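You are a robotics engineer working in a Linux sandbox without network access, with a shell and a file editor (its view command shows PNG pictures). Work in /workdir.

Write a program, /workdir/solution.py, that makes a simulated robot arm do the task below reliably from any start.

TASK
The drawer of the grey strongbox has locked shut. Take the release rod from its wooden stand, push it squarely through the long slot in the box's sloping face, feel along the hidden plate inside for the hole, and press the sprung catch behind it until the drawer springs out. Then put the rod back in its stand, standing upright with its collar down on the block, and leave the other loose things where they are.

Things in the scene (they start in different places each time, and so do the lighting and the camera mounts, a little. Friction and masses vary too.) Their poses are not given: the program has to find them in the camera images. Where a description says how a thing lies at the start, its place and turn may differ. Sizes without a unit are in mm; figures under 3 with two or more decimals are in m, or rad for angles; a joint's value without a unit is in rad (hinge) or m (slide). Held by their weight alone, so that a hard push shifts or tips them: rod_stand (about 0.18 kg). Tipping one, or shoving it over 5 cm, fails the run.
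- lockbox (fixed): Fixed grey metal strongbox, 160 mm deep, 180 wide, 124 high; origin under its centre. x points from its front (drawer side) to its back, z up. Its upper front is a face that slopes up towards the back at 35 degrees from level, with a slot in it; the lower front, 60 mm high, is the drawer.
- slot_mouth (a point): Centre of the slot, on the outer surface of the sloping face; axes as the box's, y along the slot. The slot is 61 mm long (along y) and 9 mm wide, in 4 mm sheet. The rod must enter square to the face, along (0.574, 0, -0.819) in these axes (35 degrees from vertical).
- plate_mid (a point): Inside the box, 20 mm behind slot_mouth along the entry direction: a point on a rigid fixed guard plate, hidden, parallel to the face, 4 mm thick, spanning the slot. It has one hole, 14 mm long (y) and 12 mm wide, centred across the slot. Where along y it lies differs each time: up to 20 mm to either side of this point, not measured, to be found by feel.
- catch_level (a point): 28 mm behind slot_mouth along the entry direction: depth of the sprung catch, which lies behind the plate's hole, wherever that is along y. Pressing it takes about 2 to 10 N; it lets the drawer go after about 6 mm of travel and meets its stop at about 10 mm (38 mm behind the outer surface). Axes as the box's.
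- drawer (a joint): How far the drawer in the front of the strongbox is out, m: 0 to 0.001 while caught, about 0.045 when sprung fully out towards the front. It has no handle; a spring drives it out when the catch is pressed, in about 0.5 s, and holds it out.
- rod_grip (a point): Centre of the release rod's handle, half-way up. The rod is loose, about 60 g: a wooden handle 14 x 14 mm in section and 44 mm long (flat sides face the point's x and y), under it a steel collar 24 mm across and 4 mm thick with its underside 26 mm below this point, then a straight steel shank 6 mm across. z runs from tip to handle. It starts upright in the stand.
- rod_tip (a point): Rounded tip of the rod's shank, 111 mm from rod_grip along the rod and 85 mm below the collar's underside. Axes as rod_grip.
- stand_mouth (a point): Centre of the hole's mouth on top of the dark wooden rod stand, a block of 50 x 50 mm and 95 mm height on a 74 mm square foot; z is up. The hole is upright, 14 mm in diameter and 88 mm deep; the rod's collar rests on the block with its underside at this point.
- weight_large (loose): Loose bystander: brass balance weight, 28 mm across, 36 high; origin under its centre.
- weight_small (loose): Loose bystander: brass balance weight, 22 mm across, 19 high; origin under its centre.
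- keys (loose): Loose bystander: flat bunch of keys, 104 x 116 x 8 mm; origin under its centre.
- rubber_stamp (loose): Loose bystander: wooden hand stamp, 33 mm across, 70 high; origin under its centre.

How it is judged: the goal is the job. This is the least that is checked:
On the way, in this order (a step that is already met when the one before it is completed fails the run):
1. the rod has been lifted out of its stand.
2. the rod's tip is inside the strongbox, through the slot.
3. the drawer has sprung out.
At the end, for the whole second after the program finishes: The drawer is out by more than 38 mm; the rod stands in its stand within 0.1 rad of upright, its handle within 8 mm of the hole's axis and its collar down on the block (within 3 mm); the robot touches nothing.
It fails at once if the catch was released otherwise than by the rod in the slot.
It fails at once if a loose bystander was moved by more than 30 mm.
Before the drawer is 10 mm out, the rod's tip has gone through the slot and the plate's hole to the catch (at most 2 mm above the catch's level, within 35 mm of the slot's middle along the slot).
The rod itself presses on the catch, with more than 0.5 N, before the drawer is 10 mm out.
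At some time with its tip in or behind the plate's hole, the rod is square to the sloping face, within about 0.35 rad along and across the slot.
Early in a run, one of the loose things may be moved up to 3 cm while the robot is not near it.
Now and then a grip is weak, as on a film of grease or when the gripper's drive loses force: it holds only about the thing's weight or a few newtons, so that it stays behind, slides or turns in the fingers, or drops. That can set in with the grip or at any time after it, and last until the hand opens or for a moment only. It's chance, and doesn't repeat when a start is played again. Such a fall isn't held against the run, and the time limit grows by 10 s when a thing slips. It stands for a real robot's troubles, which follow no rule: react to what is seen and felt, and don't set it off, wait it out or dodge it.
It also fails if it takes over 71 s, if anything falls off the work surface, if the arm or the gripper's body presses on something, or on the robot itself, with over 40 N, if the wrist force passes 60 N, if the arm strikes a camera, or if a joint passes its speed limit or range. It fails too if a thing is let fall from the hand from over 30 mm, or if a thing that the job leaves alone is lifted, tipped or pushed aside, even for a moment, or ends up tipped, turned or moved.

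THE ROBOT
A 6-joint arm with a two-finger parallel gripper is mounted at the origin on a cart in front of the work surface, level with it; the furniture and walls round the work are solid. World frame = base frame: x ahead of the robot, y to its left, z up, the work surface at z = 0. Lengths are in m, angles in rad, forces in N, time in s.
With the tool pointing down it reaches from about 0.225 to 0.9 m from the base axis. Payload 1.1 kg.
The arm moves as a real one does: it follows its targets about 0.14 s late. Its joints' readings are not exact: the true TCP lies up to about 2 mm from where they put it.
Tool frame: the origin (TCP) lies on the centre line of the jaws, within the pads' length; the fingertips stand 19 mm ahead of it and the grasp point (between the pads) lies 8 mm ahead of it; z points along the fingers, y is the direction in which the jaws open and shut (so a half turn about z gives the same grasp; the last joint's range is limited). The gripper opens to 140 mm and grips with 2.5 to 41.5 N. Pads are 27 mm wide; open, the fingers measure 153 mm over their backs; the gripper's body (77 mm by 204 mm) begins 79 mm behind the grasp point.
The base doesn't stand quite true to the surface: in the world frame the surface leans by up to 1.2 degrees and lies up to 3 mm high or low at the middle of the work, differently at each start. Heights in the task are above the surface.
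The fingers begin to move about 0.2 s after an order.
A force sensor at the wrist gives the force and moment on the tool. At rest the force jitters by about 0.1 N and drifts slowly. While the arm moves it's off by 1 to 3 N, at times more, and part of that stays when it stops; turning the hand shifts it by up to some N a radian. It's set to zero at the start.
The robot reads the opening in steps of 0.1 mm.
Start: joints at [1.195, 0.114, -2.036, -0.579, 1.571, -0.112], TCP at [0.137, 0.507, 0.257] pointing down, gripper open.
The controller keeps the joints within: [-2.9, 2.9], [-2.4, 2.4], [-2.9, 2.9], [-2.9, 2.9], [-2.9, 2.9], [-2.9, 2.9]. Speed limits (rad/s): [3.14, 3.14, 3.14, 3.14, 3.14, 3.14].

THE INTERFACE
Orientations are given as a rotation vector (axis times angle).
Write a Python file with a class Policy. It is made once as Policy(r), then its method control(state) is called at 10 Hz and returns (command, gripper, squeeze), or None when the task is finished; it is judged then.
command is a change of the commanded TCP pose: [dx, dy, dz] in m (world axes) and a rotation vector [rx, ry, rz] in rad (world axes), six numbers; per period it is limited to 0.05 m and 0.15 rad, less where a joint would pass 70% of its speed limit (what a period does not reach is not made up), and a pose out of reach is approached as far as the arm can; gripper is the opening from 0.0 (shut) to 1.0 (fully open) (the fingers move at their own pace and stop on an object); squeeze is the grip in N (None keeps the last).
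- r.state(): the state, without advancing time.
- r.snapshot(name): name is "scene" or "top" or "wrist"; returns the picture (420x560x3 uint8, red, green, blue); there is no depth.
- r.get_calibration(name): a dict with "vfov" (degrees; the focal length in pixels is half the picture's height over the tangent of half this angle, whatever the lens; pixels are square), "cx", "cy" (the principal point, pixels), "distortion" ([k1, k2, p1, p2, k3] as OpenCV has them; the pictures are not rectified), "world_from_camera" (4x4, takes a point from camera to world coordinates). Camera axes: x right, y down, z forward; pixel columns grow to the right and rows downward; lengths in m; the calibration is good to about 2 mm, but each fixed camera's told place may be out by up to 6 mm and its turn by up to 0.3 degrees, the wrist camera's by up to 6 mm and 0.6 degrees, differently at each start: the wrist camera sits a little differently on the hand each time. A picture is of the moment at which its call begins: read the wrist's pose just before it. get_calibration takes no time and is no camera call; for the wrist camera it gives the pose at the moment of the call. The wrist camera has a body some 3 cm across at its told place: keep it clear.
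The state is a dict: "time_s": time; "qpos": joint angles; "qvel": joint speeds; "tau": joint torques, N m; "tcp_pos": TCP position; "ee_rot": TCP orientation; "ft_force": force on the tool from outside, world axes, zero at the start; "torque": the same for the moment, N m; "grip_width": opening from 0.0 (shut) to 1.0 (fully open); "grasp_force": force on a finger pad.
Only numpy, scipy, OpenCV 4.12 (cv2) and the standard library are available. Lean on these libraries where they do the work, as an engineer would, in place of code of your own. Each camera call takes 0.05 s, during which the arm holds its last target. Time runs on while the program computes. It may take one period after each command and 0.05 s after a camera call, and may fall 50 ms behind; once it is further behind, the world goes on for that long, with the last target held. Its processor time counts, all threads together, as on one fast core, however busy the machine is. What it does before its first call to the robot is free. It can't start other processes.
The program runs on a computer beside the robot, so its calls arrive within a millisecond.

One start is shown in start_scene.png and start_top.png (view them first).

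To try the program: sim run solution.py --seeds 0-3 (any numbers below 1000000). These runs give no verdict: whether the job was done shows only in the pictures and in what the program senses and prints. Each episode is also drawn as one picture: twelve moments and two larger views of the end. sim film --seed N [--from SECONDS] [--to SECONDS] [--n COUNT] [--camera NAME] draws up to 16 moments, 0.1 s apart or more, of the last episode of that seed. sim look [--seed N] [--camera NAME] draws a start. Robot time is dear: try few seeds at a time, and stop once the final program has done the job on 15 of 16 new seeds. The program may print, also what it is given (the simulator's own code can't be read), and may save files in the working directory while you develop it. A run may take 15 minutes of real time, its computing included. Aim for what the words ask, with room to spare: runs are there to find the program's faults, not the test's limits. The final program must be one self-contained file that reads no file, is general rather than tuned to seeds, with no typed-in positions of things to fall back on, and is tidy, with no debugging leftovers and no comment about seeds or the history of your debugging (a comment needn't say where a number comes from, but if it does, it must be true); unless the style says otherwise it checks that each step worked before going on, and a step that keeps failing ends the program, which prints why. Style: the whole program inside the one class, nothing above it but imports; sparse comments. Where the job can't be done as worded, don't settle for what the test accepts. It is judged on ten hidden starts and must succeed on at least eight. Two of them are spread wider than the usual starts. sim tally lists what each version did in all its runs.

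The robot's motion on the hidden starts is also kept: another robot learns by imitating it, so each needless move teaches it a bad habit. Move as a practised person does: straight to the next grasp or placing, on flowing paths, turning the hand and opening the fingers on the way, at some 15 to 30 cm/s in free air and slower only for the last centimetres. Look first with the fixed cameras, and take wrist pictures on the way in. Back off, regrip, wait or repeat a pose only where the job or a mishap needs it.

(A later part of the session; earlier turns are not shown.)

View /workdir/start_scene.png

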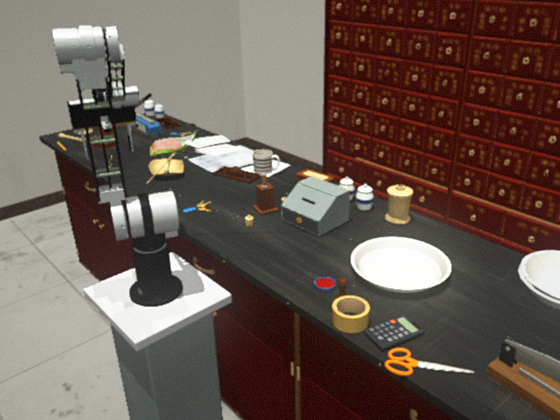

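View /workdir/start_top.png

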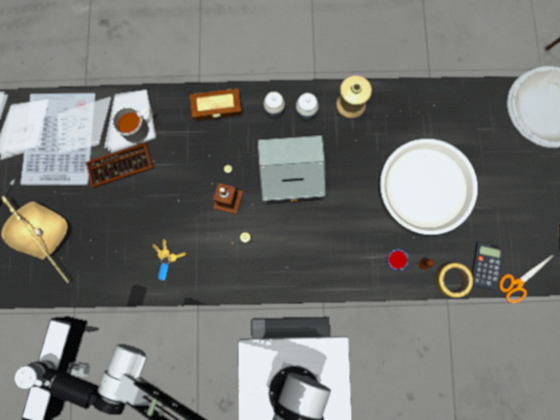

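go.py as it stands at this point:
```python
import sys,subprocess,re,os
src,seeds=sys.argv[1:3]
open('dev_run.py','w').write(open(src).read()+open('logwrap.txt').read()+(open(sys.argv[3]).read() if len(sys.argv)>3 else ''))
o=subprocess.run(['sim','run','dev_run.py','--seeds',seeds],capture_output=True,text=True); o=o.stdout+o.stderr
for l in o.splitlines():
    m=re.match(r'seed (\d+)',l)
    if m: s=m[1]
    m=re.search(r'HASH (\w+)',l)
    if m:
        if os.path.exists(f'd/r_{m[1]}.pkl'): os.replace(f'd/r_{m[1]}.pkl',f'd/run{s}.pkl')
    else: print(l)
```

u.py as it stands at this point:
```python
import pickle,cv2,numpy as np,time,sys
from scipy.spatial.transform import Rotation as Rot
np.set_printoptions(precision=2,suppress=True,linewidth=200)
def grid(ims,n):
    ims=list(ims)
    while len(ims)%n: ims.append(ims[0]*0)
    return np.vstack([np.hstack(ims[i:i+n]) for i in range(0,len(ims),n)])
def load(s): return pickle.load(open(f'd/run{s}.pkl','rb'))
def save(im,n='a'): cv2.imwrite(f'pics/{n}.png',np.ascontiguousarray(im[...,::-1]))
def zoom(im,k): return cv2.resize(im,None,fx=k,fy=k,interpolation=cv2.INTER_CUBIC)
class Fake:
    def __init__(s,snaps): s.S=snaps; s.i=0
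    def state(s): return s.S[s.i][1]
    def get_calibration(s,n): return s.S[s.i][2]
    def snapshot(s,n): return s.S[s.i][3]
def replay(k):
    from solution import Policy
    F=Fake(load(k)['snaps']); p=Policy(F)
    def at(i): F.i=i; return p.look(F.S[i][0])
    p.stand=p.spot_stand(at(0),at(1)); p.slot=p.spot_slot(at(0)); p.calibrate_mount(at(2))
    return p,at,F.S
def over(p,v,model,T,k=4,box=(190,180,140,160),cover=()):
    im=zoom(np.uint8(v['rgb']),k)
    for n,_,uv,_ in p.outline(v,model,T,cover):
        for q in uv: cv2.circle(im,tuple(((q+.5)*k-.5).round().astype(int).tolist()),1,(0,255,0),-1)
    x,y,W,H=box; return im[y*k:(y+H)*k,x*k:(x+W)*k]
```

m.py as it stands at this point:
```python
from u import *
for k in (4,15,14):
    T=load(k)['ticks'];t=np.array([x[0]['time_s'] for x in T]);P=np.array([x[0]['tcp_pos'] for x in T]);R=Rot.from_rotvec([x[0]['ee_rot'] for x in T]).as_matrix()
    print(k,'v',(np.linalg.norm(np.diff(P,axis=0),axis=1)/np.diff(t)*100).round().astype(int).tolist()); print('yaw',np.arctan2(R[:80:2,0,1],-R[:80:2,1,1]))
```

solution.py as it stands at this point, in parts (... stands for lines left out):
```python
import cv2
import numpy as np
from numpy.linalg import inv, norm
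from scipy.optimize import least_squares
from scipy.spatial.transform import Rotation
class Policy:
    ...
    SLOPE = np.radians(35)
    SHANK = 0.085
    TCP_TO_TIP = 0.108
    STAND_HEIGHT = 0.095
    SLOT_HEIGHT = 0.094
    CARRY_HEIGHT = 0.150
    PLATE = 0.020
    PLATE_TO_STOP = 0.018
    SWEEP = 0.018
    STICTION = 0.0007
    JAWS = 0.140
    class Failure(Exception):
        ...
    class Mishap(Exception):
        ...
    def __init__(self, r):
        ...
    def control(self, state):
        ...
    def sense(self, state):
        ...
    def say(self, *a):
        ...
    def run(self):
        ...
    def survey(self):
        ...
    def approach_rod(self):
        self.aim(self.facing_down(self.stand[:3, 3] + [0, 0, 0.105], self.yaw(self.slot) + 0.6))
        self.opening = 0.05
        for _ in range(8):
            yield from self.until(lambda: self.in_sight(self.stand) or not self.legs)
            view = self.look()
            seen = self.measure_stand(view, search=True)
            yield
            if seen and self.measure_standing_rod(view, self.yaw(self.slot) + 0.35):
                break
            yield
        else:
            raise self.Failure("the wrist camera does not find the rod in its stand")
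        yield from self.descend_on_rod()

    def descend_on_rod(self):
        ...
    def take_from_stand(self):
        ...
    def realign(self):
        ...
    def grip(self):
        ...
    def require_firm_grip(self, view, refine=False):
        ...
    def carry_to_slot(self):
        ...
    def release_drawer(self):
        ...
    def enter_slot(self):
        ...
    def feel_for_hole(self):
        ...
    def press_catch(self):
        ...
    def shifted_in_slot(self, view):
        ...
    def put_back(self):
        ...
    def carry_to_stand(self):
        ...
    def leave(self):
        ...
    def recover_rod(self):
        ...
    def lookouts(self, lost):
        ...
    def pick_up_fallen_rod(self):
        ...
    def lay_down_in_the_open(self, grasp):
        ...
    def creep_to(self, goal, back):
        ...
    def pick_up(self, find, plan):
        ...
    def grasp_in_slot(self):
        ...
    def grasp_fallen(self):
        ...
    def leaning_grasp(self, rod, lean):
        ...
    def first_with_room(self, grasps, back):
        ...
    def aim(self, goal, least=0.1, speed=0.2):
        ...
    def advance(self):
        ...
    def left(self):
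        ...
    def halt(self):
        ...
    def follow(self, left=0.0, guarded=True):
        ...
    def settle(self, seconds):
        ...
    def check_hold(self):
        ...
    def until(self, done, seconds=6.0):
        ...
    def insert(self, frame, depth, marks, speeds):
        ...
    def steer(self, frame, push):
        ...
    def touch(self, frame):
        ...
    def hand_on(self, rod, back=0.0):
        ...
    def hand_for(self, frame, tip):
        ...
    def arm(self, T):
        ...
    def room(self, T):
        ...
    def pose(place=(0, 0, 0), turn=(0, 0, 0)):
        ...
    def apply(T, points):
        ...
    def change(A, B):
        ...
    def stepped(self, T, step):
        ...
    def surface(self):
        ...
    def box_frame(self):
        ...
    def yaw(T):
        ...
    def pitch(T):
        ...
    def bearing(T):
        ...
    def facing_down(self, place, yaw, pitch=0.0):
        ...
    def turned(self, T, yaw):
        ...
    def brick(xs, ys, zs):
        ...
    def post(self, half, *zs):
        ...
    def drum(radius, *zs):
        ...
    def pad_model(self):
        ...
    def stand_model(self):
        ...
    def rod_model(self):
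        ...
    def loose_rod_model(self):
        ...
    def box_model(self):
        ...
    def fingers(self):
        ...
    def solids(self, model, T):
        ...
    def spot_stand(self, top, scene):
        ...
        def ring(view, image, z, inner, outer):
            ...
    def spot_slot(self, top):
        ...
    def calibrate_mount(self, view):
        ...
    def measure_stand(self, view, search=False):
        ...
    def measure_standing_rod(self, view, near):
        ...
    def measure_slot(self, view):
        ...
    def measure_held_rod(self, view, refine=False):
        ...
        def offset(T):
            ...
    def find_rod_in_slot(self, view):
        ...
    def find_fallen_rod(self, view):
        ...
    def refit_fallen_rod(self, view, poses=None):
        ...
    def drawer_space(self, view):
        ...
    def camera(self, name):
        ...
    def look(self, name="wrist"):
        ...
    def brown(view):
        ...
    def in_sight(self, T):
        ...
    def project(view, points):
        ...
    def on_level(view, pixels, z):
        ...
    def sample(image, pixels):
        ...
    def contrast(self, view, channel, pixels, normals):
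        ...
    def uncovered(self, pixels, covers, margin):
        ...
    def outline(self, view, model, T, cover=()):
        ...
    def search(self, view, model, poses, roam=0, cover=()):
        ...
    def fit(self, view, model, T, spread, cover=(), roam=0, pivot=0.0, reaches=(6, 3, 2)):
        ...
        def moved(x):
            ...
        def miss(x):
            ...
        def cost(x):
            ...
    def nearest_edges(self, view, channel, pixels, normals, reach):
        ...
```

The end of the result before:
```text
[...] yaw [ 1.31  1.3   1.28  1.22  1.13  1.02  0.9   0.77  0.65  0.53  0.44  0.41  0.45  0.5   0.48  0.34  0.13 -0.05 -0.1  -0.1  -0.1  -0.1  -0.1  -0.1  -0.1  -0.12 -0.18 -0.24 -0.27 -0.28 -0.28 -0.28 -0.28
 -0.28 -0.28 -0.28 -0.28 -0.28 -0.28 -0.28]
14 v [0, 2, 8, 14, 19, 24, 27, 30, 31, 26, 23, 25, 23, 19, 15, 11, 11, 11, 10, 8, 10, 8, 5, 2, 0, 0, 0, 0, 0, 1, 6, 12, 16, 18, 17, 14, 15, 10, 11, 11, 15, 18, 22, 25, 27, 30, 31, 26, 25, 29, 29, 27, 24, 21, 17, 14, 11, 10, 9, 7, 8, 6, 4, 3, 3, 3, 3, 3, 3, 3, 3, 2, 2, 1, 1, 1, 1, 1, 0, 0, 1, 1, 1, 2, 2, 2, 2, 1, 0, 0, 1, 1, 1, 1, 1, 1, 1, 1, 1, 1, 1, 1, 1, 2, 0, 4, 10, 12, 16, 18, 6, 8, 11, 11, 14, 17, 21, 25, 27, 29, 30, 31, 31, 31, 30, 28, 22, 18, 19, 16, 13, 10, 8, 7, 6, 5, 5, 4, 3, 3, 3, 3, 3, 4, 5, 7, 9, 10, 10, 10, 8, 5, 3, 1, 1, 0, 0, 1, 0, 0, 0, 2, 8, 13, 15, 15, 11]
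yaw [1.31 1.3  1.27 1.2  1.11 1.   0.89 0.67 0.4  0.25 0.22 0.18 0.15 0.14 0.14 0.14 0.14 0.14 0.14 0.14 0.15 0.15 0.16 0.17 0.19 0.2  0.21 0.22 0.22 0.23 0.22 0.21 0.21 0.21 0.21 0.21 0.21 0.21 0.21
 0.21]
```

```bash
cd /workdir; sed -i 's/self.yaw(self.slot) + 0.35/self.yaw(self.slot) + 0.5/' solution.py; cp solution.py dev_solution.py; cat > strip.py <<'E'
import re
t=open('dev_solution.py').read()
t=re.sub(r"    def say\(self.*?\n\n","",t,flags=re.S)
t=re.sub(r" *self\.say\(.*\n","",t)
open('solution.py','w').write(t)
E
python3 strip.py; wc solution.py; sed -n 1,420p solution.py
```

```text
  992  5178 46611 solution.py
import cv2
import numpy as np
from numpy.linalg import inv, norm
from scipy.optimize import least_squares
from scipy.spatial.transform import Rotation


class Policy:
    """Opens the strongbox with the release rod and puts the rod back.

    Poses are 4x4 matrices whose z axis points the way the rod is pushed. The rod's
    origin is its tip; the stand's and the slot's are their mouths.
    """

    SLOPE = np.radians(35)
    SHANK = 0.085
    TCP_TO_TIP = 0.108
    STAND_HEIGHT = 0.095
    SLOT_HEIGHT = 0.094
    CARRY_HEIGHT = 0.150
    PLATE = 0.020
    PLATE_TO_STOP = 0.018
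    SWEEP = 0.018
    STICTION = 0.0007
    JAWS = 0.140

    class Failure(Exception):
        """Ends the program."""

    class Mishap(Exception):
        """Calls for a fresh grip on the rod."""

    def __init__(self, r):
        cv2.setNumThreads(1)
        self.r = r
        self.sense(r.state())
        self.cmd = self.goal = self.hand
        self.legs = []
        self.opening = self.JAWS
        self.mount = np.eye(4)
        self.held = None
        self.limp = 0
        self.drawer_shut = None
        self.drawer_out = False
        self.job = self.run()

    def control(self, state):
        self.sense(state)
        try:
            next(self.job)
        except StopIteration:
            return None
        except (self.Failure, self.Mishap) as why:
            print("Stopped:", why)
            return None
        self.limp = self.limp + 1 if self.held is not None and state["grasp_force"] < 22 else 0
        wanted = self.advance()
        step = self.change(self.cmd, wanted)
        swing = abs(self.arm(wanted)[0] - self.arm(self.cmd)[0]).max()
        step /= max(1, swing / 0.17, norm(step[:3]) / 0.045, norm(step[3:]) / 0.14)
        self.cmd = self.stepped(self.cmd, step)
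        return step, self.opening / self.JAWS, 38.0

    def sense(self, state):
        self.state = state
        self.hand = self.pose(state["tcp_pos"], state["ee_rot"])
        self.force = np.array(state["ft_force"])
        self.gap = state["grip_width"] * self.JAWS

    # The job

    def run(self):
        self.survey()
        yield from self.approach_rod()
        standing, mishaps = True, 0
        while mishaps < 9:
            try:
                if standing:
                    standing = False
                    yield from self.take_from_stand()
                    yield from self.carry_to_slot()
                    yield from self.release_drawer()
                elif self.held is None:
                    standing = yield from self.recover_rod()
                if not standing:
                    yield from self.put_back()
                    standing = True
                if self.drawer_out:
                    yield from self.leave()
                    print("Done: the drawer is out and the rod is back in its stand.")
                    return
            except self.Mishap as mishap:
                why = str(mishap)
                print(f"At {self.state['time_s']:.1f} s: {why}")
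                standing, mishaps = False, mishaps + 1
                self.halt()
        raise self.Failure("too many mishaps, the last: " + why)

    def survey(self):
        top, scene, wrist = [self.look(name) for name in ("top", "scene", "wrist")]
        self.first_top = top
        self.stand = self.spot_stand(top, scene)
        self.slot = self.spot_slot(top)
        self.calibrate_mount(wrist)
        self.side = np.copysign(1, self.apply(inv(self.slot), self.stand[:3, 3])[1])

    def approach_rod(self):
        self.aim(self.facing_down(self.stand[:3, 3] + [0, 0, 0.105], self.yaw(self.slot) + 0.6))
        self.opening = 0.05
        for _ in range(8):
            yield from self.until(lambda: self.in_sight(self.stand) or not self.legs)
            view = self.look()
            seen = self.measure_stand(view, search=True)
            yield
            if seen and self.measure_standing_rod(view, self.yaw(self.slot) + 0.5):
                break
            yield
        else:
            raise self.Failure("the wrist camera does not find the rod in its stand")
        yield from self.descend_on_rod()

    def descend_on_rod(self):
        self.aim(self.hand_on(self.rod, back=0.08), least=max(self.left(), 0.6))
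        yield from self.follow(0.5)
        self.aim(self.hand_on(self.rod), least=1.1)
        yield from self.follow(0.5)
        view = self.look()
        if self.measure_stand(view) and self.measure_standing_rod(view, self.yaw(self.rod)):
            self.aim(self.hand_on(self.rod), least=0.5)

    def take_from_stand(self):
        if not self.legs:
            yield from self.realign()
        yield from self.follow()
        yield from self.grip()
        self.aim(self.goal @ self.pose([0, 0, self.STAND_HEIGHT - self.SHANK - self.CARRY_HEIGHT]), least=1.1)
        for left in (0.5, 0.3):
            yield from self.follow(left)
            self.require_firm_grip(self.look(), refine=left < 0.4)

    def realign(self):
        if norm(self.change(self.goal, self.rod)[3:]) > 0.15:
            self.aim(self.hand_on(self.rod, back=0.015), least=0.5)
        yield from self.settle(0.2)
        view = self.look()
        if not (self.measure_stand(view) and self.measure_standing_rod(view, self.yaw(self.rod))):
            raise self.Mishap("the rod is not seen standing in its stand")
        self.aim(self.hand_on(self.rod), least=0.3, speed=0.08)

    def grip(self):
        self.opening = 0.0
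        firm = yield from self.until(lambda: self.gap < 0.015 and self.state["grasp_force"] > 22, 1.2)
        if not firm or self.gap < 0.009:
            raise self.Mishap("the fingers did not close firmly on the handle")
        held = inv(self.hand) @ self.rod
        self.held = self.gripped = self.pose(held[:3, 3] * [1, 0, 1], [0, self.pitch(held), 0])
        self.usual_shift = np.zeros(3)

    def require_firm_grip(self, view, refine=False):
        seen = self.measure_held_rod(view, refine)
        if not seen or norm(self.held[:3, 3] - self.gripped[:3, 3]) > 0.006:
            raise self.Mishap("the rod has slipped in the fingers")
        if self.limp > 2:
            raise self.Mishap("the grip has lost its force")

    def carry_to_slot(self):
        y = self.side * self.SWEEP
        self.aim(self.hand_for(self.slot, [0, y, -0.07]))
        yield from self.follow(self.left() / 2)
        self.require_firm_grip(self.look())
        yield from self.follow(0.4)
        self.target = np.array([-self.STICTION, y, -0.01])
        self.aim(self.hand_for(self.slot, self.target), least=0.9)
        yield from self.follow(0.4)
        for _ in range(5):
            view = self.look()
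            self.require_firm_grip(view)
            if self.measure_slot(view):
                break
            yield
        else:
            raise self.Mishap("the wrist camera does not find the slot")
        self.aim(self.hand_for(self.slot, self.target), least=0.4)
        yield from self.follow(0.1)

    def release_drawer(self):
        yield from self.enter_slot()
        for _ in range(3):
            view = yield from self.feel_for_hole()
            if self.drawer_shut is None:
                self.drawer_shut = self.drawer_space(view)
            yield from self.press_catch()
            if self.drawer_out:
                return
        raise self.Mishap("the drawer does not spring out")

    def enter_slot(self):
        for _ in range(3):
            view = self.look()
            self.require_firm_grip(view)
            self.measure_slot(view)
            tip, push = yield from self.insert(self.slot, self.PLATE + 0.005, [0.013, 0.019], [0.025, 0.006])
            if tip[2] > 0.012:
                self.plate = min(tip[2], self.PLATE + 0.001)
                return
            self.target[2] = -0.01
            self.target[0] -= 0.0015 * np.sign(push[0])
            self.aim(self.hand_for(self.slot, self.target), least=0.6)
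            yield from self.follow(guarded=False)
        raise self.Mishap("the rod does not go into the slot")

    def feel_for_hole(self):
        """Draws the tip along the plate with a light push until it sinks in."""
        heading, unloaded = -self.side, 0
        for _ in range(120):
            tip, push = self.touch(self.slot)
            if tip[2] > self.plate + 0.004:
                view = self.look()
                if not self.shifted_in_slot(view):
                    return view
            if heading * tip[1] > self.SWEEP + 0.003:
                heading = -heading
            if push[2] > 1:
                if unloaded > 2:
                    self.target[2] = tip[2] + 0.001
                unloaded = 0
                self.target[1] += heading * 0.0015
                self.target[2] += 0.000025 * (4 - push[2]) - 0.0001 * max(push[2] - 14, 0)
            else:
                unloaded += 1
                self.target[2] += min(0.0002 * unloaded, 0.001)
            yield from self.steer(self.slot, push)
        raise self.Mishap("no hole is felt in the plate")

    def press_catch(self):
        pressed = 0
        for tick in range(50):
            tip, push = self.touch(self.slot)
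            short = self.plate + self.PLATE_TO_STOP - 0.001 - self.target[2]
            pressed += push[2] > 13
            if tick % 2 == 0 and (short < 0.001 or pressed):
                view = self.look()
                gain = self.drawer_space(view) / self.drawer_shut
                self.drawer_out = np.sum(gain > 1.25) > 0.4 * np.isfinite(gain).sum()
                if self.shifted_in_slot(view) or self.drawer_out or pressed > 6:
                    return
            self.target[2] += min(0.0012 if short > 0 else 0.0003, 0.0002 * (15 - push[2]))
            yield from self.steer(self.slot, push)

    def shifted_in_slot(self, view):
        """Takes account of the rod having been pushed back through the fingers."""
        before = self.held
        self.measure_held_rod(view)
        slide = self.held[2, 3] - before[2, 3]
        self.held = before @ self.pose([0, 0, slide])
        self.target[2] += slide
        return abs(slide) > 0.001

    def put_back(self):
        tip = (inv(self.stand) @ self.goal @ self.held)[:3, 3]
        at_stand = norm(tip[:2]) < 0.01
        inside = at_stand and tip[2] > 0.005
        if not at_stand:
            yield from self.carry_to_stand()
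        for _ in range(3):
            view = self.look()
            self.measure_held_rod(view)
            if not inside:
                self.measure_stand(view)
            socket = self.turned(self.stand, self.yaw(self.goal))
            self.target = np.array([0, 0, min(tip[2], self.SHANK - 0.002) if inside else -0.012])
            self.aim(self.hand_for(socket, self.target), least=0.2, speed=0.04)
            yield from self.follow(0.2 if self.left() < 0.4 else 0)
            tip, push = yield from self.insert(socket, self.SHANK + 0.008, [0.008, 0.024, 0.06, 0.082],
                                               [0.028, 0.1, 0.1, 0.008])
            if tip[2] > self.SHANK - 0.008:
                break
            inside = False
            self.aim(self.hand_for(socket, [0, 0, -0.012]), least=0.7)
            yield from self.follow(guarded=False)
        else:
            raise self.Mishap("the rod does not go into its stand")
        # Fingertips that still bore on the collar would drag the stand over as they open.
        self.target[2] = tip[2] - 0.0005
        for _ in range(12):
            yield from self.steer(socket, push)
            tip, push = self.touch(socket)
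            if push[2] < 1.5:
                break
            self.target[2] -= 0.0002
        self.rod, self.held = socket @ self.pose([0, 0, self.SHANK]), None
        self.opening = 0.05
        if not (yield from self.until(lambda: self.gap > 0.02, 2.0)):
            raise self.Failure("the fingers do not open")

    def carry_to_stand(self):
        rod = self.goal @ self.held
        rise = (self.CARRY_HEIGHT - rod[2, 3]) / max(-rod[2, 2], 0.5)
        if rise > 0.005 and norm(rod[:2, 3] - self.stand[:2, 3]) > 0.03:
            self.aim(self.hand_for(rod, [0, 0, -rise]), least=0.4, speed=0.11)
            yield from self.follow(0.3, guarded=False)
            self.measure_held_rod(self.look())
        socket = self.turned(self.stand, self.yaw(self.goal))
        if abs(self.pitch(self.held)) > 0.5:
            sockets = [self.turned(self.stand, self.bearing(self.stand) + a) for a in (0, 0.4, -0.4, 0.8, -0.8)]
            socket = max(sockets, key=lambda T: min(self.room(self.hand_for(T, [0, 0, self.SHANK])), 0.02))
        above = [0, 0, self.STAND_HEIGHT - self.CARRY_HEIGHT]
        self.aim(self.hand_for(socket, above), least=0.5)
        yield from self.follow(0.6)
        self.measure_held_rod(self.look())
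        self.aim(self.hand_for(socket, above), least=self.left())
        yield from self.follow(0.4)
        self.aim(self.hand_for(socket, [0, 0, -0.012]), least=0.8)
        yield from self.follow(0.2)

    def leave(self):
        if self.goal[2, 3] < self.stand[2, 3] + 0.08:
            self.aim(self.goal @ self.pose([0, 0, -0.07]), least=0.7)
        yield from self.follow()
        view = self.look()
        if not (self.measure_stand(view) and self.measure_standing_rod(view, self.yaw(self.hand))):
            raise self.Mishap("the rod is not seen standing in its stand")

    # A lost rod

    def recover_rod(self):
        """Finds the rod again. Returns True if it is in its stand, and picks it up if not."""
        self.opening = 0.05
        for spot in self.lookouts(self.rod[:2, 3]):
            if spot is not None:
                self.aim(self.pose([0, 0, 0.27 - self.goal[2, 3]]) @ self.goal)
                yield from self.follow(0.4)
                above = self.facing_down([*spot, 0.27], np.arctan2(spot[1], spot[0]))
                self.aim(above @ self.pose([max(-0.06, 0.3 - norm(spot)), 0, 0]), least=0.6)
            yield from self.settle(0.8 if spot is None else 0.2)
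            view, stand = self.look(), self.stand
            if self.measure_stand(view) and self.measure_standing_rod(view, self.yaw(self.hand)):
                if not self.drawer_out and norm(self.hand[:2, 3] - self.rod[:2, 3]) > 0.01:
                    yield from self.descend_on_rod()
                return True
            self.stand = stand
            if self.find_rod_in_slot(view):
                yield from self.pick_up(self.find_rod_in_slot, self.grasp_in_slot)
                return False
            if self.find_fallen_rod(view):
                yield from self.pick_up_fallen_rod()
                return False
        raise self.Failure("the lost rod is not to be seen")

    def lookouts(self, lost):
        """Places to look at: first from here, then wherever the top camera sees new wood, or round about."""
        yield None
        tried = [self.stand[:2, 3]]
        for shift in ((0, 0), (0, -0.15), (0, 0.15), (0.12, 0)):
            top = self.look("top")
            new = self.brown(top) > cv2.dilate(self.brown(self.first_top), np.ones((7, 7)))
            _, _, stats, centres = cv2.connectedComponentsWithStats(np.uint8(new))
            spots = [self.on_level(top, c, 0.015)[0, :2] for c, area in zip(centres, stats[:, 4]) if 30 < area < 200]
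            spots = [s for s in spots if norm(s - lost) < 0.35 and norm(tried - s, axis=1).min() > 0.05]
            tried.append(min(spots, key=lambda s: norm(s - lost), default=lost + shift))
            yield tried[-1]

    def pick_up_fallen_rod(self):
        for _ in range(2):
            yield from self.pick_up(self.refit_fallen_rod, self.grasp_fallen)
            surface_grasp = self.hand
            self.aim(self.pose([0, 0, 0.2 - self.goal[2, 3]]) @ self.goal, least=0.8)
            yield from self.follow(0.2)
            if abs(self.pitch(self.held)) < 1.15:
                self.measure_held_rod(self.look(), refine=True)
                return
            yield from self.lay_down_in_the_open(surface_grasp)
        raise self.Failure("the lost rod cannot be taken so as to stand it up")

    def lay_down_in_the_open(self, grasp):
        rod, top = grasp @ self.held, self.first_top
        bare = np.float32((top["light"] < 2.35) & (abs(top["wood"]) < 0.4))
        patch = self.brick([0], np.linspace(-0.04, 0.04, 9), np.linspace(-0.16, 0.02, 19))
        down = self.surface() + 0.012 - self.apply(rod, [0, 0, -0.087])[2]
        shifts = self.brick(np.arange(-6, 7) * 0.04, np.arange(-6, 7) * 0.04, (0, -0.6, 0.6, -1.2, 1.2))
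        for x, y, turn in sorted(shifts, key=lambda s: norm(s * [1, 1, 0.1])):
            T = self.stepped(grasp, np.array([x, y, down if down < -0.03 else 0, 0, 0, turn]))
            lying = T @ self.held
            if (self.sample(bare, self.project(top, self.apply(lying, patch))[None]).mean() > 0.985
                    and norm(self.apply(lying, patch) - self.slot[:3, 3], axis=1).min() > 0.15
                    and min(self.room(T), self.room(self.leaning_grasp(lying, 0.66))) > 0.012):
                break
        else:
            raise self.Failure("there is no open place to regrip the lost rod")
        up = np.array([0, 0, 1.0])
        self.aim(self.pose((0.2 - T[2, 3]) * up) @ T, least=0.6)
        yield from self.follow(0.2)
        yield from self.creep_to(self.pose(-0.006 * up) @ T, up)
        self.rod, self.held = self.hand @ self.held, None
        self.opening = 0.036
        yield from self.until(lambda: self.gap > 0.03, 1.0)
        self.aim(self.pose(0.12 * up) @ self.goal)
        yield from self.follow(0.2)

    def creep_to(self, goal, back):
        """Comes in against the direction back, and stops short if something is touched."""
        self.aim(self.pose(0.015 * back) @ goal, least=0.7, speed=0.14)
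        yield from self.settle(0.2)
        free = self.force
        for height in np.linspace(0.0135, 0, 10):
            if (self.force - free) @ back > 3:
                self.aim(self.pose(0.001 * back) @ self.hand)
                break
            self.aim(self.pose(height * back) @ goal)
            yield
        yield

    def pick_up(self, find, plan):
        self.opening = 0.036
        grasp, back = plan()
        self.aim(self.pose(0.07 * back + [0, 0, max(0.13 - grasp[2, 3], 0)]) @ grasp, least=0.5)
        yield from self.follow(0.3)
        self.aim(self.pose(0.055 * back) @ grasp, least=0.5, speed=0.15)
        yield from self.settle(0.2)
        if not find(self.look()):
```

```bash
cd /workdir; for s in 111 138 115; do python3 go.py dev_solution.py $s | grep -vE "[0-9] (feel|press|ins|mount|watch|cand|unload) |printed|^1 run"; done; python3 -c "
from u import *
for k in (111,138): print(np.array([t[0]['qpos'] for t in load(k)['ticks']]).min(0))"
```

```text
seed 111: ran (20.46 s, 0.06 s of it while the program computed)
  peaks (forces smoothed over 0.04 s; joint_speed as a share of its limit): {'wrist_N': 8.93, 'joint_speed': 0.4}
    1.8 stand [465.92 205.09  96.73] -0.2 [0.97 1.  ]
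    2.0 rod [-0.37  0.06 -0.02] 1.28 [1. 1.]
    2.8 stand [465.41 206.87  98.02] -0.2 [0.99 1.  ]
    2.8 rod [-0.09  0.29 -0.03] 1.19 [1. 1.]
    4.7 held [ -0.35   0.22 109.47  -1.98   4.78  -0.02] [0.96 0.77 0.27 1.  ]
    6.8 slot [ 458.24 -145.39   97.22] [ 3.34 -2.87 -1.59] [0.99 1.  ]
    7.1 slot [ 458.27 -145.09   96.9 ] [-0.13 -0.29  0.29] [0.98 0.97]
    8.9 inserted [  0.54 -18.43  19.58] [0.4  0.12 4.75]
    12.4 drawer 84 110
    15.3 stand [465.29 205.51  97.8 ] -0.2 [1. 1.]
    17.9 inserted [ 1.21 -0.81 84.68] [ 1.43 -0.48  6.09]
    19.1 stand [465.21 205.89  97.75] -0.2 [0.97 1.  ]
    19.1 rod [-0.72  0.72 -0.45] 0.18 [1. 1.]
    Done: the drawer is out and the rod is back in its stand.
seed 111 drawn, picture: /workdir/pics/film_96_111.png
seed 138: ran (18.46 s, 0.06 s of it while the program computed)
  peaks (forces smoothed over 0.04 s; joint_speed as a share of its limit): {'wrist_N': 10.34, 'joint_speed': 0.42}
    1.7 stand [418.98 174.82  91.23] -0.18 [0.99 1.  ]
    1.9 rod [-0.28 -0.07 -0.04] -0.02 [1.   0.96]
    3.1 stand [419.28 177.1   94.02] -0.17 [0.99 0.97]
    3.1 rod [-0.26 -0.04 -0.05] -0.11 [1. 1.]
    5.0 held [  0.54   0.34 109.02  -2.26   7.2    0.06] [1.   0.67 0.45 1.  ]
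    6.5 slot [516.89  -9.33  90.87] [-0.98 -2.73  3.14] [1. 1.]
    6.8 slot [517.09  -9.22  90.67] [ 0.07 -0.06  0.29] [0.99 1.  ]
    8.6 inserted [  0.41 -18.45  19.77] [0.71 0.54 6.79]
    11.1 drawer 96 96
    13.4 stand [419.07 177.08  94.12] -0.18 [1. 1.]
    15.9 inserted [ 0.36 -0.6  84.88] [1.14 0.2  2.72]
    17.1 stand [418.92 177.22  93.55] -0.18 [0.96 1.  ]
    17.1 rod [-1.11  0.29 -0.46] 0.26 [1. 1.]
    Done: the drawer is out and the rod is back in its stand.
seed 138 drawn, picture: /workdir/pics/film_97_138.png
seed 115: ran (19.95 s, 0.05 s of it while the program computed)
  peaks (forces smoothed over 0.04 s; joint_speed as a share of its limit): {'wrist_N': 8.01, 'joint_speed': 0.41}
    2.0 stand [525.31 153.39  91.81] -0.42 [0.99 0.96]
    2.1 rod [-0.29 -0.19 -0.02] 1.04 [1. 1.]
    3.0 stand [524.28 156.13  94.1 ] -0.42 [0.97 0.98]
    3.0 rod [-0.01  0.05 -0.03] 1.04 [1. 1.]
    4.8 held [ -0.56   0.15 109.46  -1.59   4.66  -0.05] [1.   0.76 1.   1.  ]
    6.7 slot [537.88 -39.99  92.64] [2.51 0.42 3.42] [1. 1.]
    7.0 slot [537.84 -39.88  92.47] [-0.11 -0.11  0.13] [0.99 1.  ]
    8.9 inserted [  0.46 -18.47  20.86] [0.74 0.32 4.58]
    12.6 drawer 79 90
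    14.8 stand [523.92 155.72  93.28] -0.43 [0.99 1.  ]
    17.4 inserted [ 0.98 -0.55 84.05] [0.94 0.29 3.88]
    18.6 stand [523.59 155.83  92.71] -0.43 [0.99 1.  ]
    18.6 rod [-0.83  0.31 -0.03] 0.19 [1. 1.]
    Done: the drawer is out and the rod is back in its stand.
seed 115 drawn, picture: /workdir/pics/film_98_115.png
[-0.79 -0.23 -2.76 -2.01  1.55 -0.97]
[-0.35 -0.14 -2.69 -2.06  1.56 -0.53]
```

```bash
cd /workdir; grep -c "say(" solution.py; sim run solution.py --seeds 500-515 | tee final.txt | grep -v printed:
```

```text
0
seed 500: ran (18.47 s, 0.07 s of it while the program computed)
  peaks (forces smoothed over 0.04 s; joint_speed as a share of its limit): {'wrist_N': 10.56, 'joint_speed': 0.46}
    Done: the drawer is out and the rod is back in its stand.
seed 501: ran (21.88 s, 0.08 s of it while the program computed)
  peaks (forces smoothed over 0.04 s; joint_speed as a share of its limit): {'wrist_N': 7.59, 'joint_speed': 0.39}
    At 4.2 s: the rod is not in the fingers
    Done: the drawer is out and the rod is back in its stand.
seed 502: ran (22.17 s, 0.07 s of it while the program computed)
  peaks (forces smoothed over 0.04 s; joint_speed as a share of its limit): {'wrist_N': 8.57, 'joint_speed': 0.23}
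    Done: the drawer is out and the rod is back in its stand.
seed 503: ran (21.38 s, 0.08 s of it while the program computed)
  peaks (forces smoothed over 0.04 s; joint_speed as a share of its limit): {'wrist_N': 9.28, 'joint_speed': 0.39}
    Done: the drawer is out and the rod is back in its stand.
seed 504: ran (18.86 s, 0.06 s of it while the program computed)
  peaks (forces smoothed over 0.04 s; joint_speed as a share of its limit): {'wrist_N': 8.2, 'joint_speed': 0.38}
    Done: the drawer is out and the rod is back in its stand.
seed 505: ran (23.61 s, 0.06 s of it while the program computed)
  peaks (forces smoothed over 0.04 s; joint_speed as a share of its limit): {'wrist_N': 9.32, 'joint_speed': 0.44}
    At 5.0 s: the grip has lost its force
    Done: the drawer is out and the rod is back in its stand.
seed 506: ran (19.01 s, 0.06 s of it while the program computed)
  peaks (forces smoothed over 0.04 s; joint_speed as a share of its limit): {'wrist_N': 9.24, 'joint_speed': 0.41}
    Done: the drawer is out and the rod is back in its stand.
seed 507: ran (22.46 s, 0.06 s of it while the program computed)
  peaks (forces smoothed over 0.04 s; joint_speed as a share of its limit): {'wrist_N': 8.2, 'joint_speed': 0.38}
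    Done: the drawer is out and the rod is back in its stand.
seed 508: ran (19.47 s, 0.07 s of it while the program computed)
  peaks (forces smoothed over 0.04 s; joint_speed as a share of its limit): {'wrist_N': 8.91, 'joint_speed': 0.42}
    Done: the drawer is out and the rod is back in its stand.
seed 509: ran (20.65 s, 0.05 s of it while the program computed)
  peaks (forces smoothed over 0.04 s; joint_speed as a share of its limit): {'wrist_N': 8.4, 'joint_speed': 0.34}
    Done: the drawer is out and the rod is back in its stand.
seed 510: ran (20.56 s, 0.06 s of it while the program computed)
  peaks (forces smoothed over 0.04 s; joint_speed as a share of its limit): {'wrist_N': 7.92, 'joint_speed': 0.37}
    Done: the drawer is out and the rod is back in its stand.
seed 511: ran (21.31 s, 0.06 s of it while the program computed)
  peaks (forces smoothed over 0.04 s; joint_speed as a share of its limit): {'wrist_N': 8.49, 'joint_speed': 0.39}
    Done: the drawer is out and the rod is back in its stand.
seed 512: ran (20.2 s)
  peaks (forces smoothed over 0.04 s; joint_speed as a share of its limit): {'wrist_N': 9.78, 'joint_speed': 0.5}
    Done: the drawer is out and the rod is back in its stand.
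seed 513: ran (19.86 s, 0.06 s of it while the program computed)
  peaks (forces smoothed over 0.04 s; joint_speed as a share of its limit): {'wrist_N': 8.13, 'joint_speed': 0.27}
    Done: the drawer is out and the rod is back in its stand.
seed 514: ran (17.76 s, 0.06 s of it while the program computed)
  peaks (forces smoothed over 0.04 s; joint_speed as a share of its limit): {'wrist_N': 8.26, 'joint_speed': 0.45}
    Done: the drawer is out and the rod is back in its stand.
seed 515: ran (19.66 s, 0.06 s of it while the program computed)
  peaks (forces smoothed over 0.04 s; joint_speed as a share of its limit): {'wrist_N': 8.74, 'joint_speed': 0.36}
    Done: the drawer is out and the rod is back in its stand.
seed 500 drawn, picture: /workdir/pics/film_114_500.png
seed 501 drawn, picture: /workdir/pics/film_114_501.png
seed 502 drawn, picture: /workdir/pics/film_114_502.png
seed 503 drawn, picture: /workdir/pics/film_114_503.png
seed 504 drawn, picture: /workdir/pics/film_114_504.png
seed 505 drawn, picture: /workdir/pics/film_114_505.png
seed 506 drawn, picture: /workdir/pics/film_114_506.png
seed 507 drawn, picture: /workdir/pics/film_114_507.png
seed 508 drawn, picture: /workdir/pics/film_114_508.png
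seed 509 drawn, picture: /workdir/pics/film_114_509.png
seed 510 drawn, picture: /workdir/pics/film_114_510.png
seed 511 drawn, picture: /workdir/pics/film_114_511.png
seed 512 drawn, picture: /workdir/pics/film_114_512.png
seed 513 drawn, picture: /workdir/pics/film_114_513.png
seed 514 drawn, picture: /workdir/pics/film_114_514.png
seed 515 drawn, picture: /workdir/pics/film_114_515.png
16 run
```

```bash
cd /workdir; cat > m.py <<'E'
from u import *
F=[cv2.imread(f'pics/film_114_{k}.png')[...,::-1] for k in range(500,516)]
save(grid([np.hstack([f[790:1050,200:360],f[790:1050,690:1070]]) for f in F],4))
E
python3 m.py; sim tally | tail -8; grep -nE "#|open\(|seed" solution.py
```

View /workdir/pics/a.png

```text
version 20, dev_run.py: 1 runs, on seeds 9; peak wrist force 8 N, highest fall 0 mm, largest shift of a thing to be left alone 0 mm
version 21, dev_run.py: 1 runs, on seeds 10; peak wrist force 8 N, highest fall 100 mm, largest shift of a thing to be left alone 0 mm
version 22, dev_run.py: 1 runs, on seeds 13; peak wrist force 8 N, highest fall 115 mm, largest shift of a thing to be left alone 0 mm
version 23, dev_run.py: 1 runs, on seeds 14; peak wrist force 9 N, highest fall 0 mm, largest shift of a thing to be left alone 0 mm
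version 24, dev_run.py: 1 runs, on seeds 16; peak wrist force 17 N, highest fall 0 mm, largest shift of a thing to be left alone 0 mm
version 25, dev_run.py: 40 runs, on seeds 100-139; peak wrist force 0 N, highest fall 0 mm, largest shift of a thing to be left alone 0 mm
version 26, dev_run.py: 3 runs, on seeds 111,115,138; peak wrist force 10 N, highest fall 0 mm, largest shift of a thing to be left alone 0 mm
version 27, solution.py as it stands: 16 runs, on seeds 500-515; peak wrist force 11 N, highest fall 0 mm, largest shift of a thing to be left alone 0 mm
70:    # The job
283:        # Fingertips that still bore on the collar would drag the stand over as they open.
324:    # A lost rod
372:            yield from self.lay_down_in_the_open(surface_grasp)
375:    def lay_down_in_the_open(self, grasp):
453:    # Motion: overlapping smooth legs that add up to self.goal
579:    # Geometry
625:    # Models: lists of convex parts (corners, channel that is high inside, parts in front)
666:        # The slot's near wall is lit, so the dark patch ends at the sheet's inner side.
681:    # Finding things
859:    # Pictures
```

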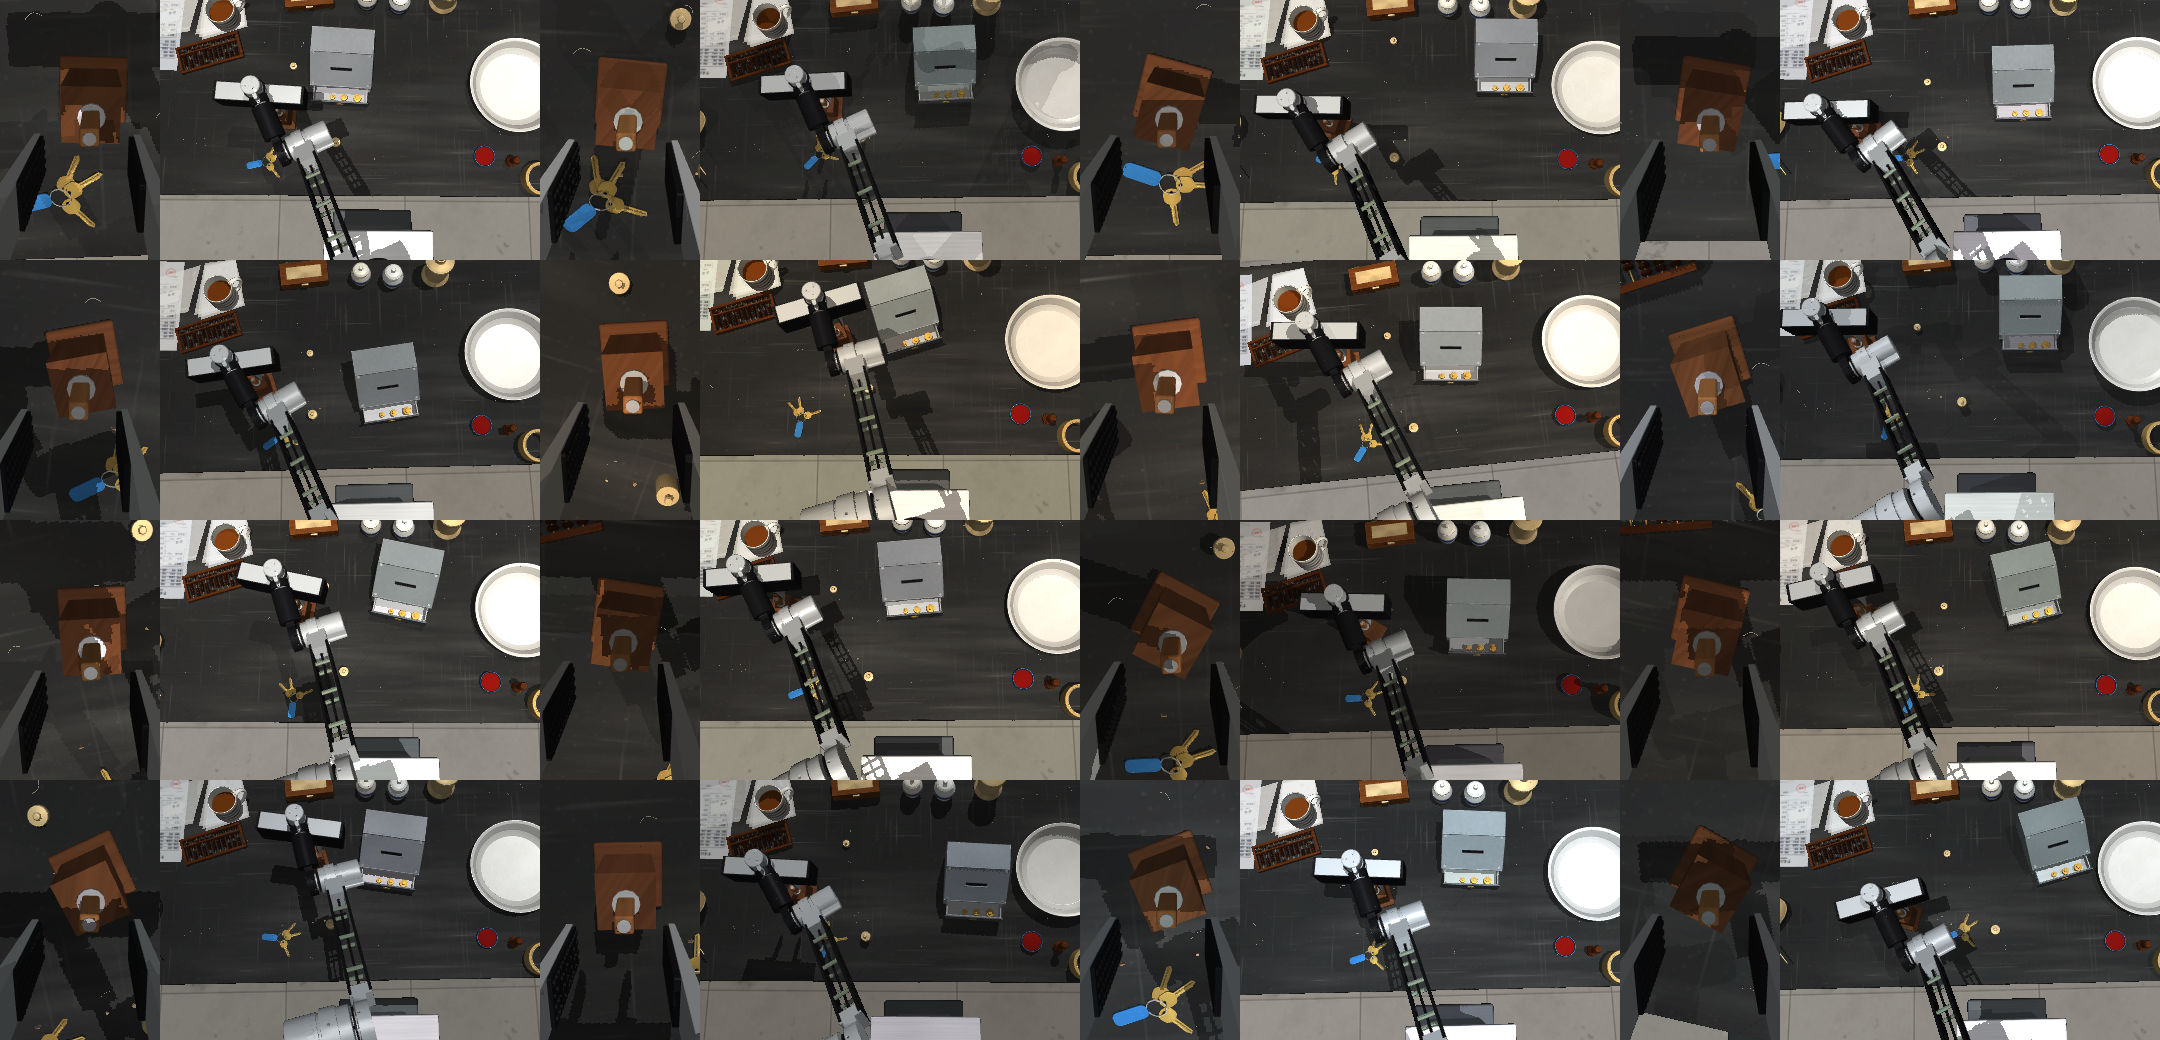

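```bash
cd /workdir; sim tally | cut -c1-220
```

```text
versions 1-15: 43 runs
version 16, dev_run.py: 1 runs, on seeds 8; peak wrist force 2 N, highest fall 82 mm, largest shift of a thing to be left alone 0 mm
version 17, dev_run.py: 1 runs, on seeds 2; peak wrist force 13 N, highest fall 116 mm, largest shift of a thing to be left alone 0 mm
version 18, dev_run.py: 1 runs, on seeds 8; peak wrist force 24 N, highest fall 61 mm, largest shift of a thing to be left alone 0 mm
version 19, dev_run.py: 4 runs, on seeds 17-20; peak wrist force 8 N, highest fall 0 mm, largest shift of a thing to be left alone 0 mm
version 20, dev_run.py: 1 runs, on seeds 9; peak wrist force 8 N, highest fall 0 mm, largest shift of a thing to be left alone 0 mm
version 21, dev_run.py: 1 runs, on seeds 10; peak wrist force 8 N, highest fall 100 mm, largest shift of a thing to be left alone 0 mm
version 22, dev_run.py: 1 runs, on seeds 13; peak wrist force 8 N, highest fall 115 mm, largest shift of a thing to be left alone 0 mm
version 23, dev_run.py: 1 runs, on seeds 14; peak wrist force 9 N, highest fall 0 mm, largest shift of a thing to be left alone 0 mm
version 24, dev_run.py: 1 runs, on seeds 16; peak wrist force 17 N, highest fall 0 mm, largest shift of a thing to be left alone 0 mm
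version 25, dev_run.py: 40 runs, on seeds 100-139; peak wrist force 0 N, highest fall 0 mm, largest shift of a thing to be left alone 0 mm
version 26, dev_run.py: 3 runs, on seeds 111,115,138; peak wrist force 10 N, highest fall 0 mm, largest shift of a thing to be left alone 0 mm
version 27, solution.py as it stands: 16 runs, on seeds 500-515; peak wrist force 11 N, highest fall 0 mm, largest shift of a thing to be left alone 0 mm
```

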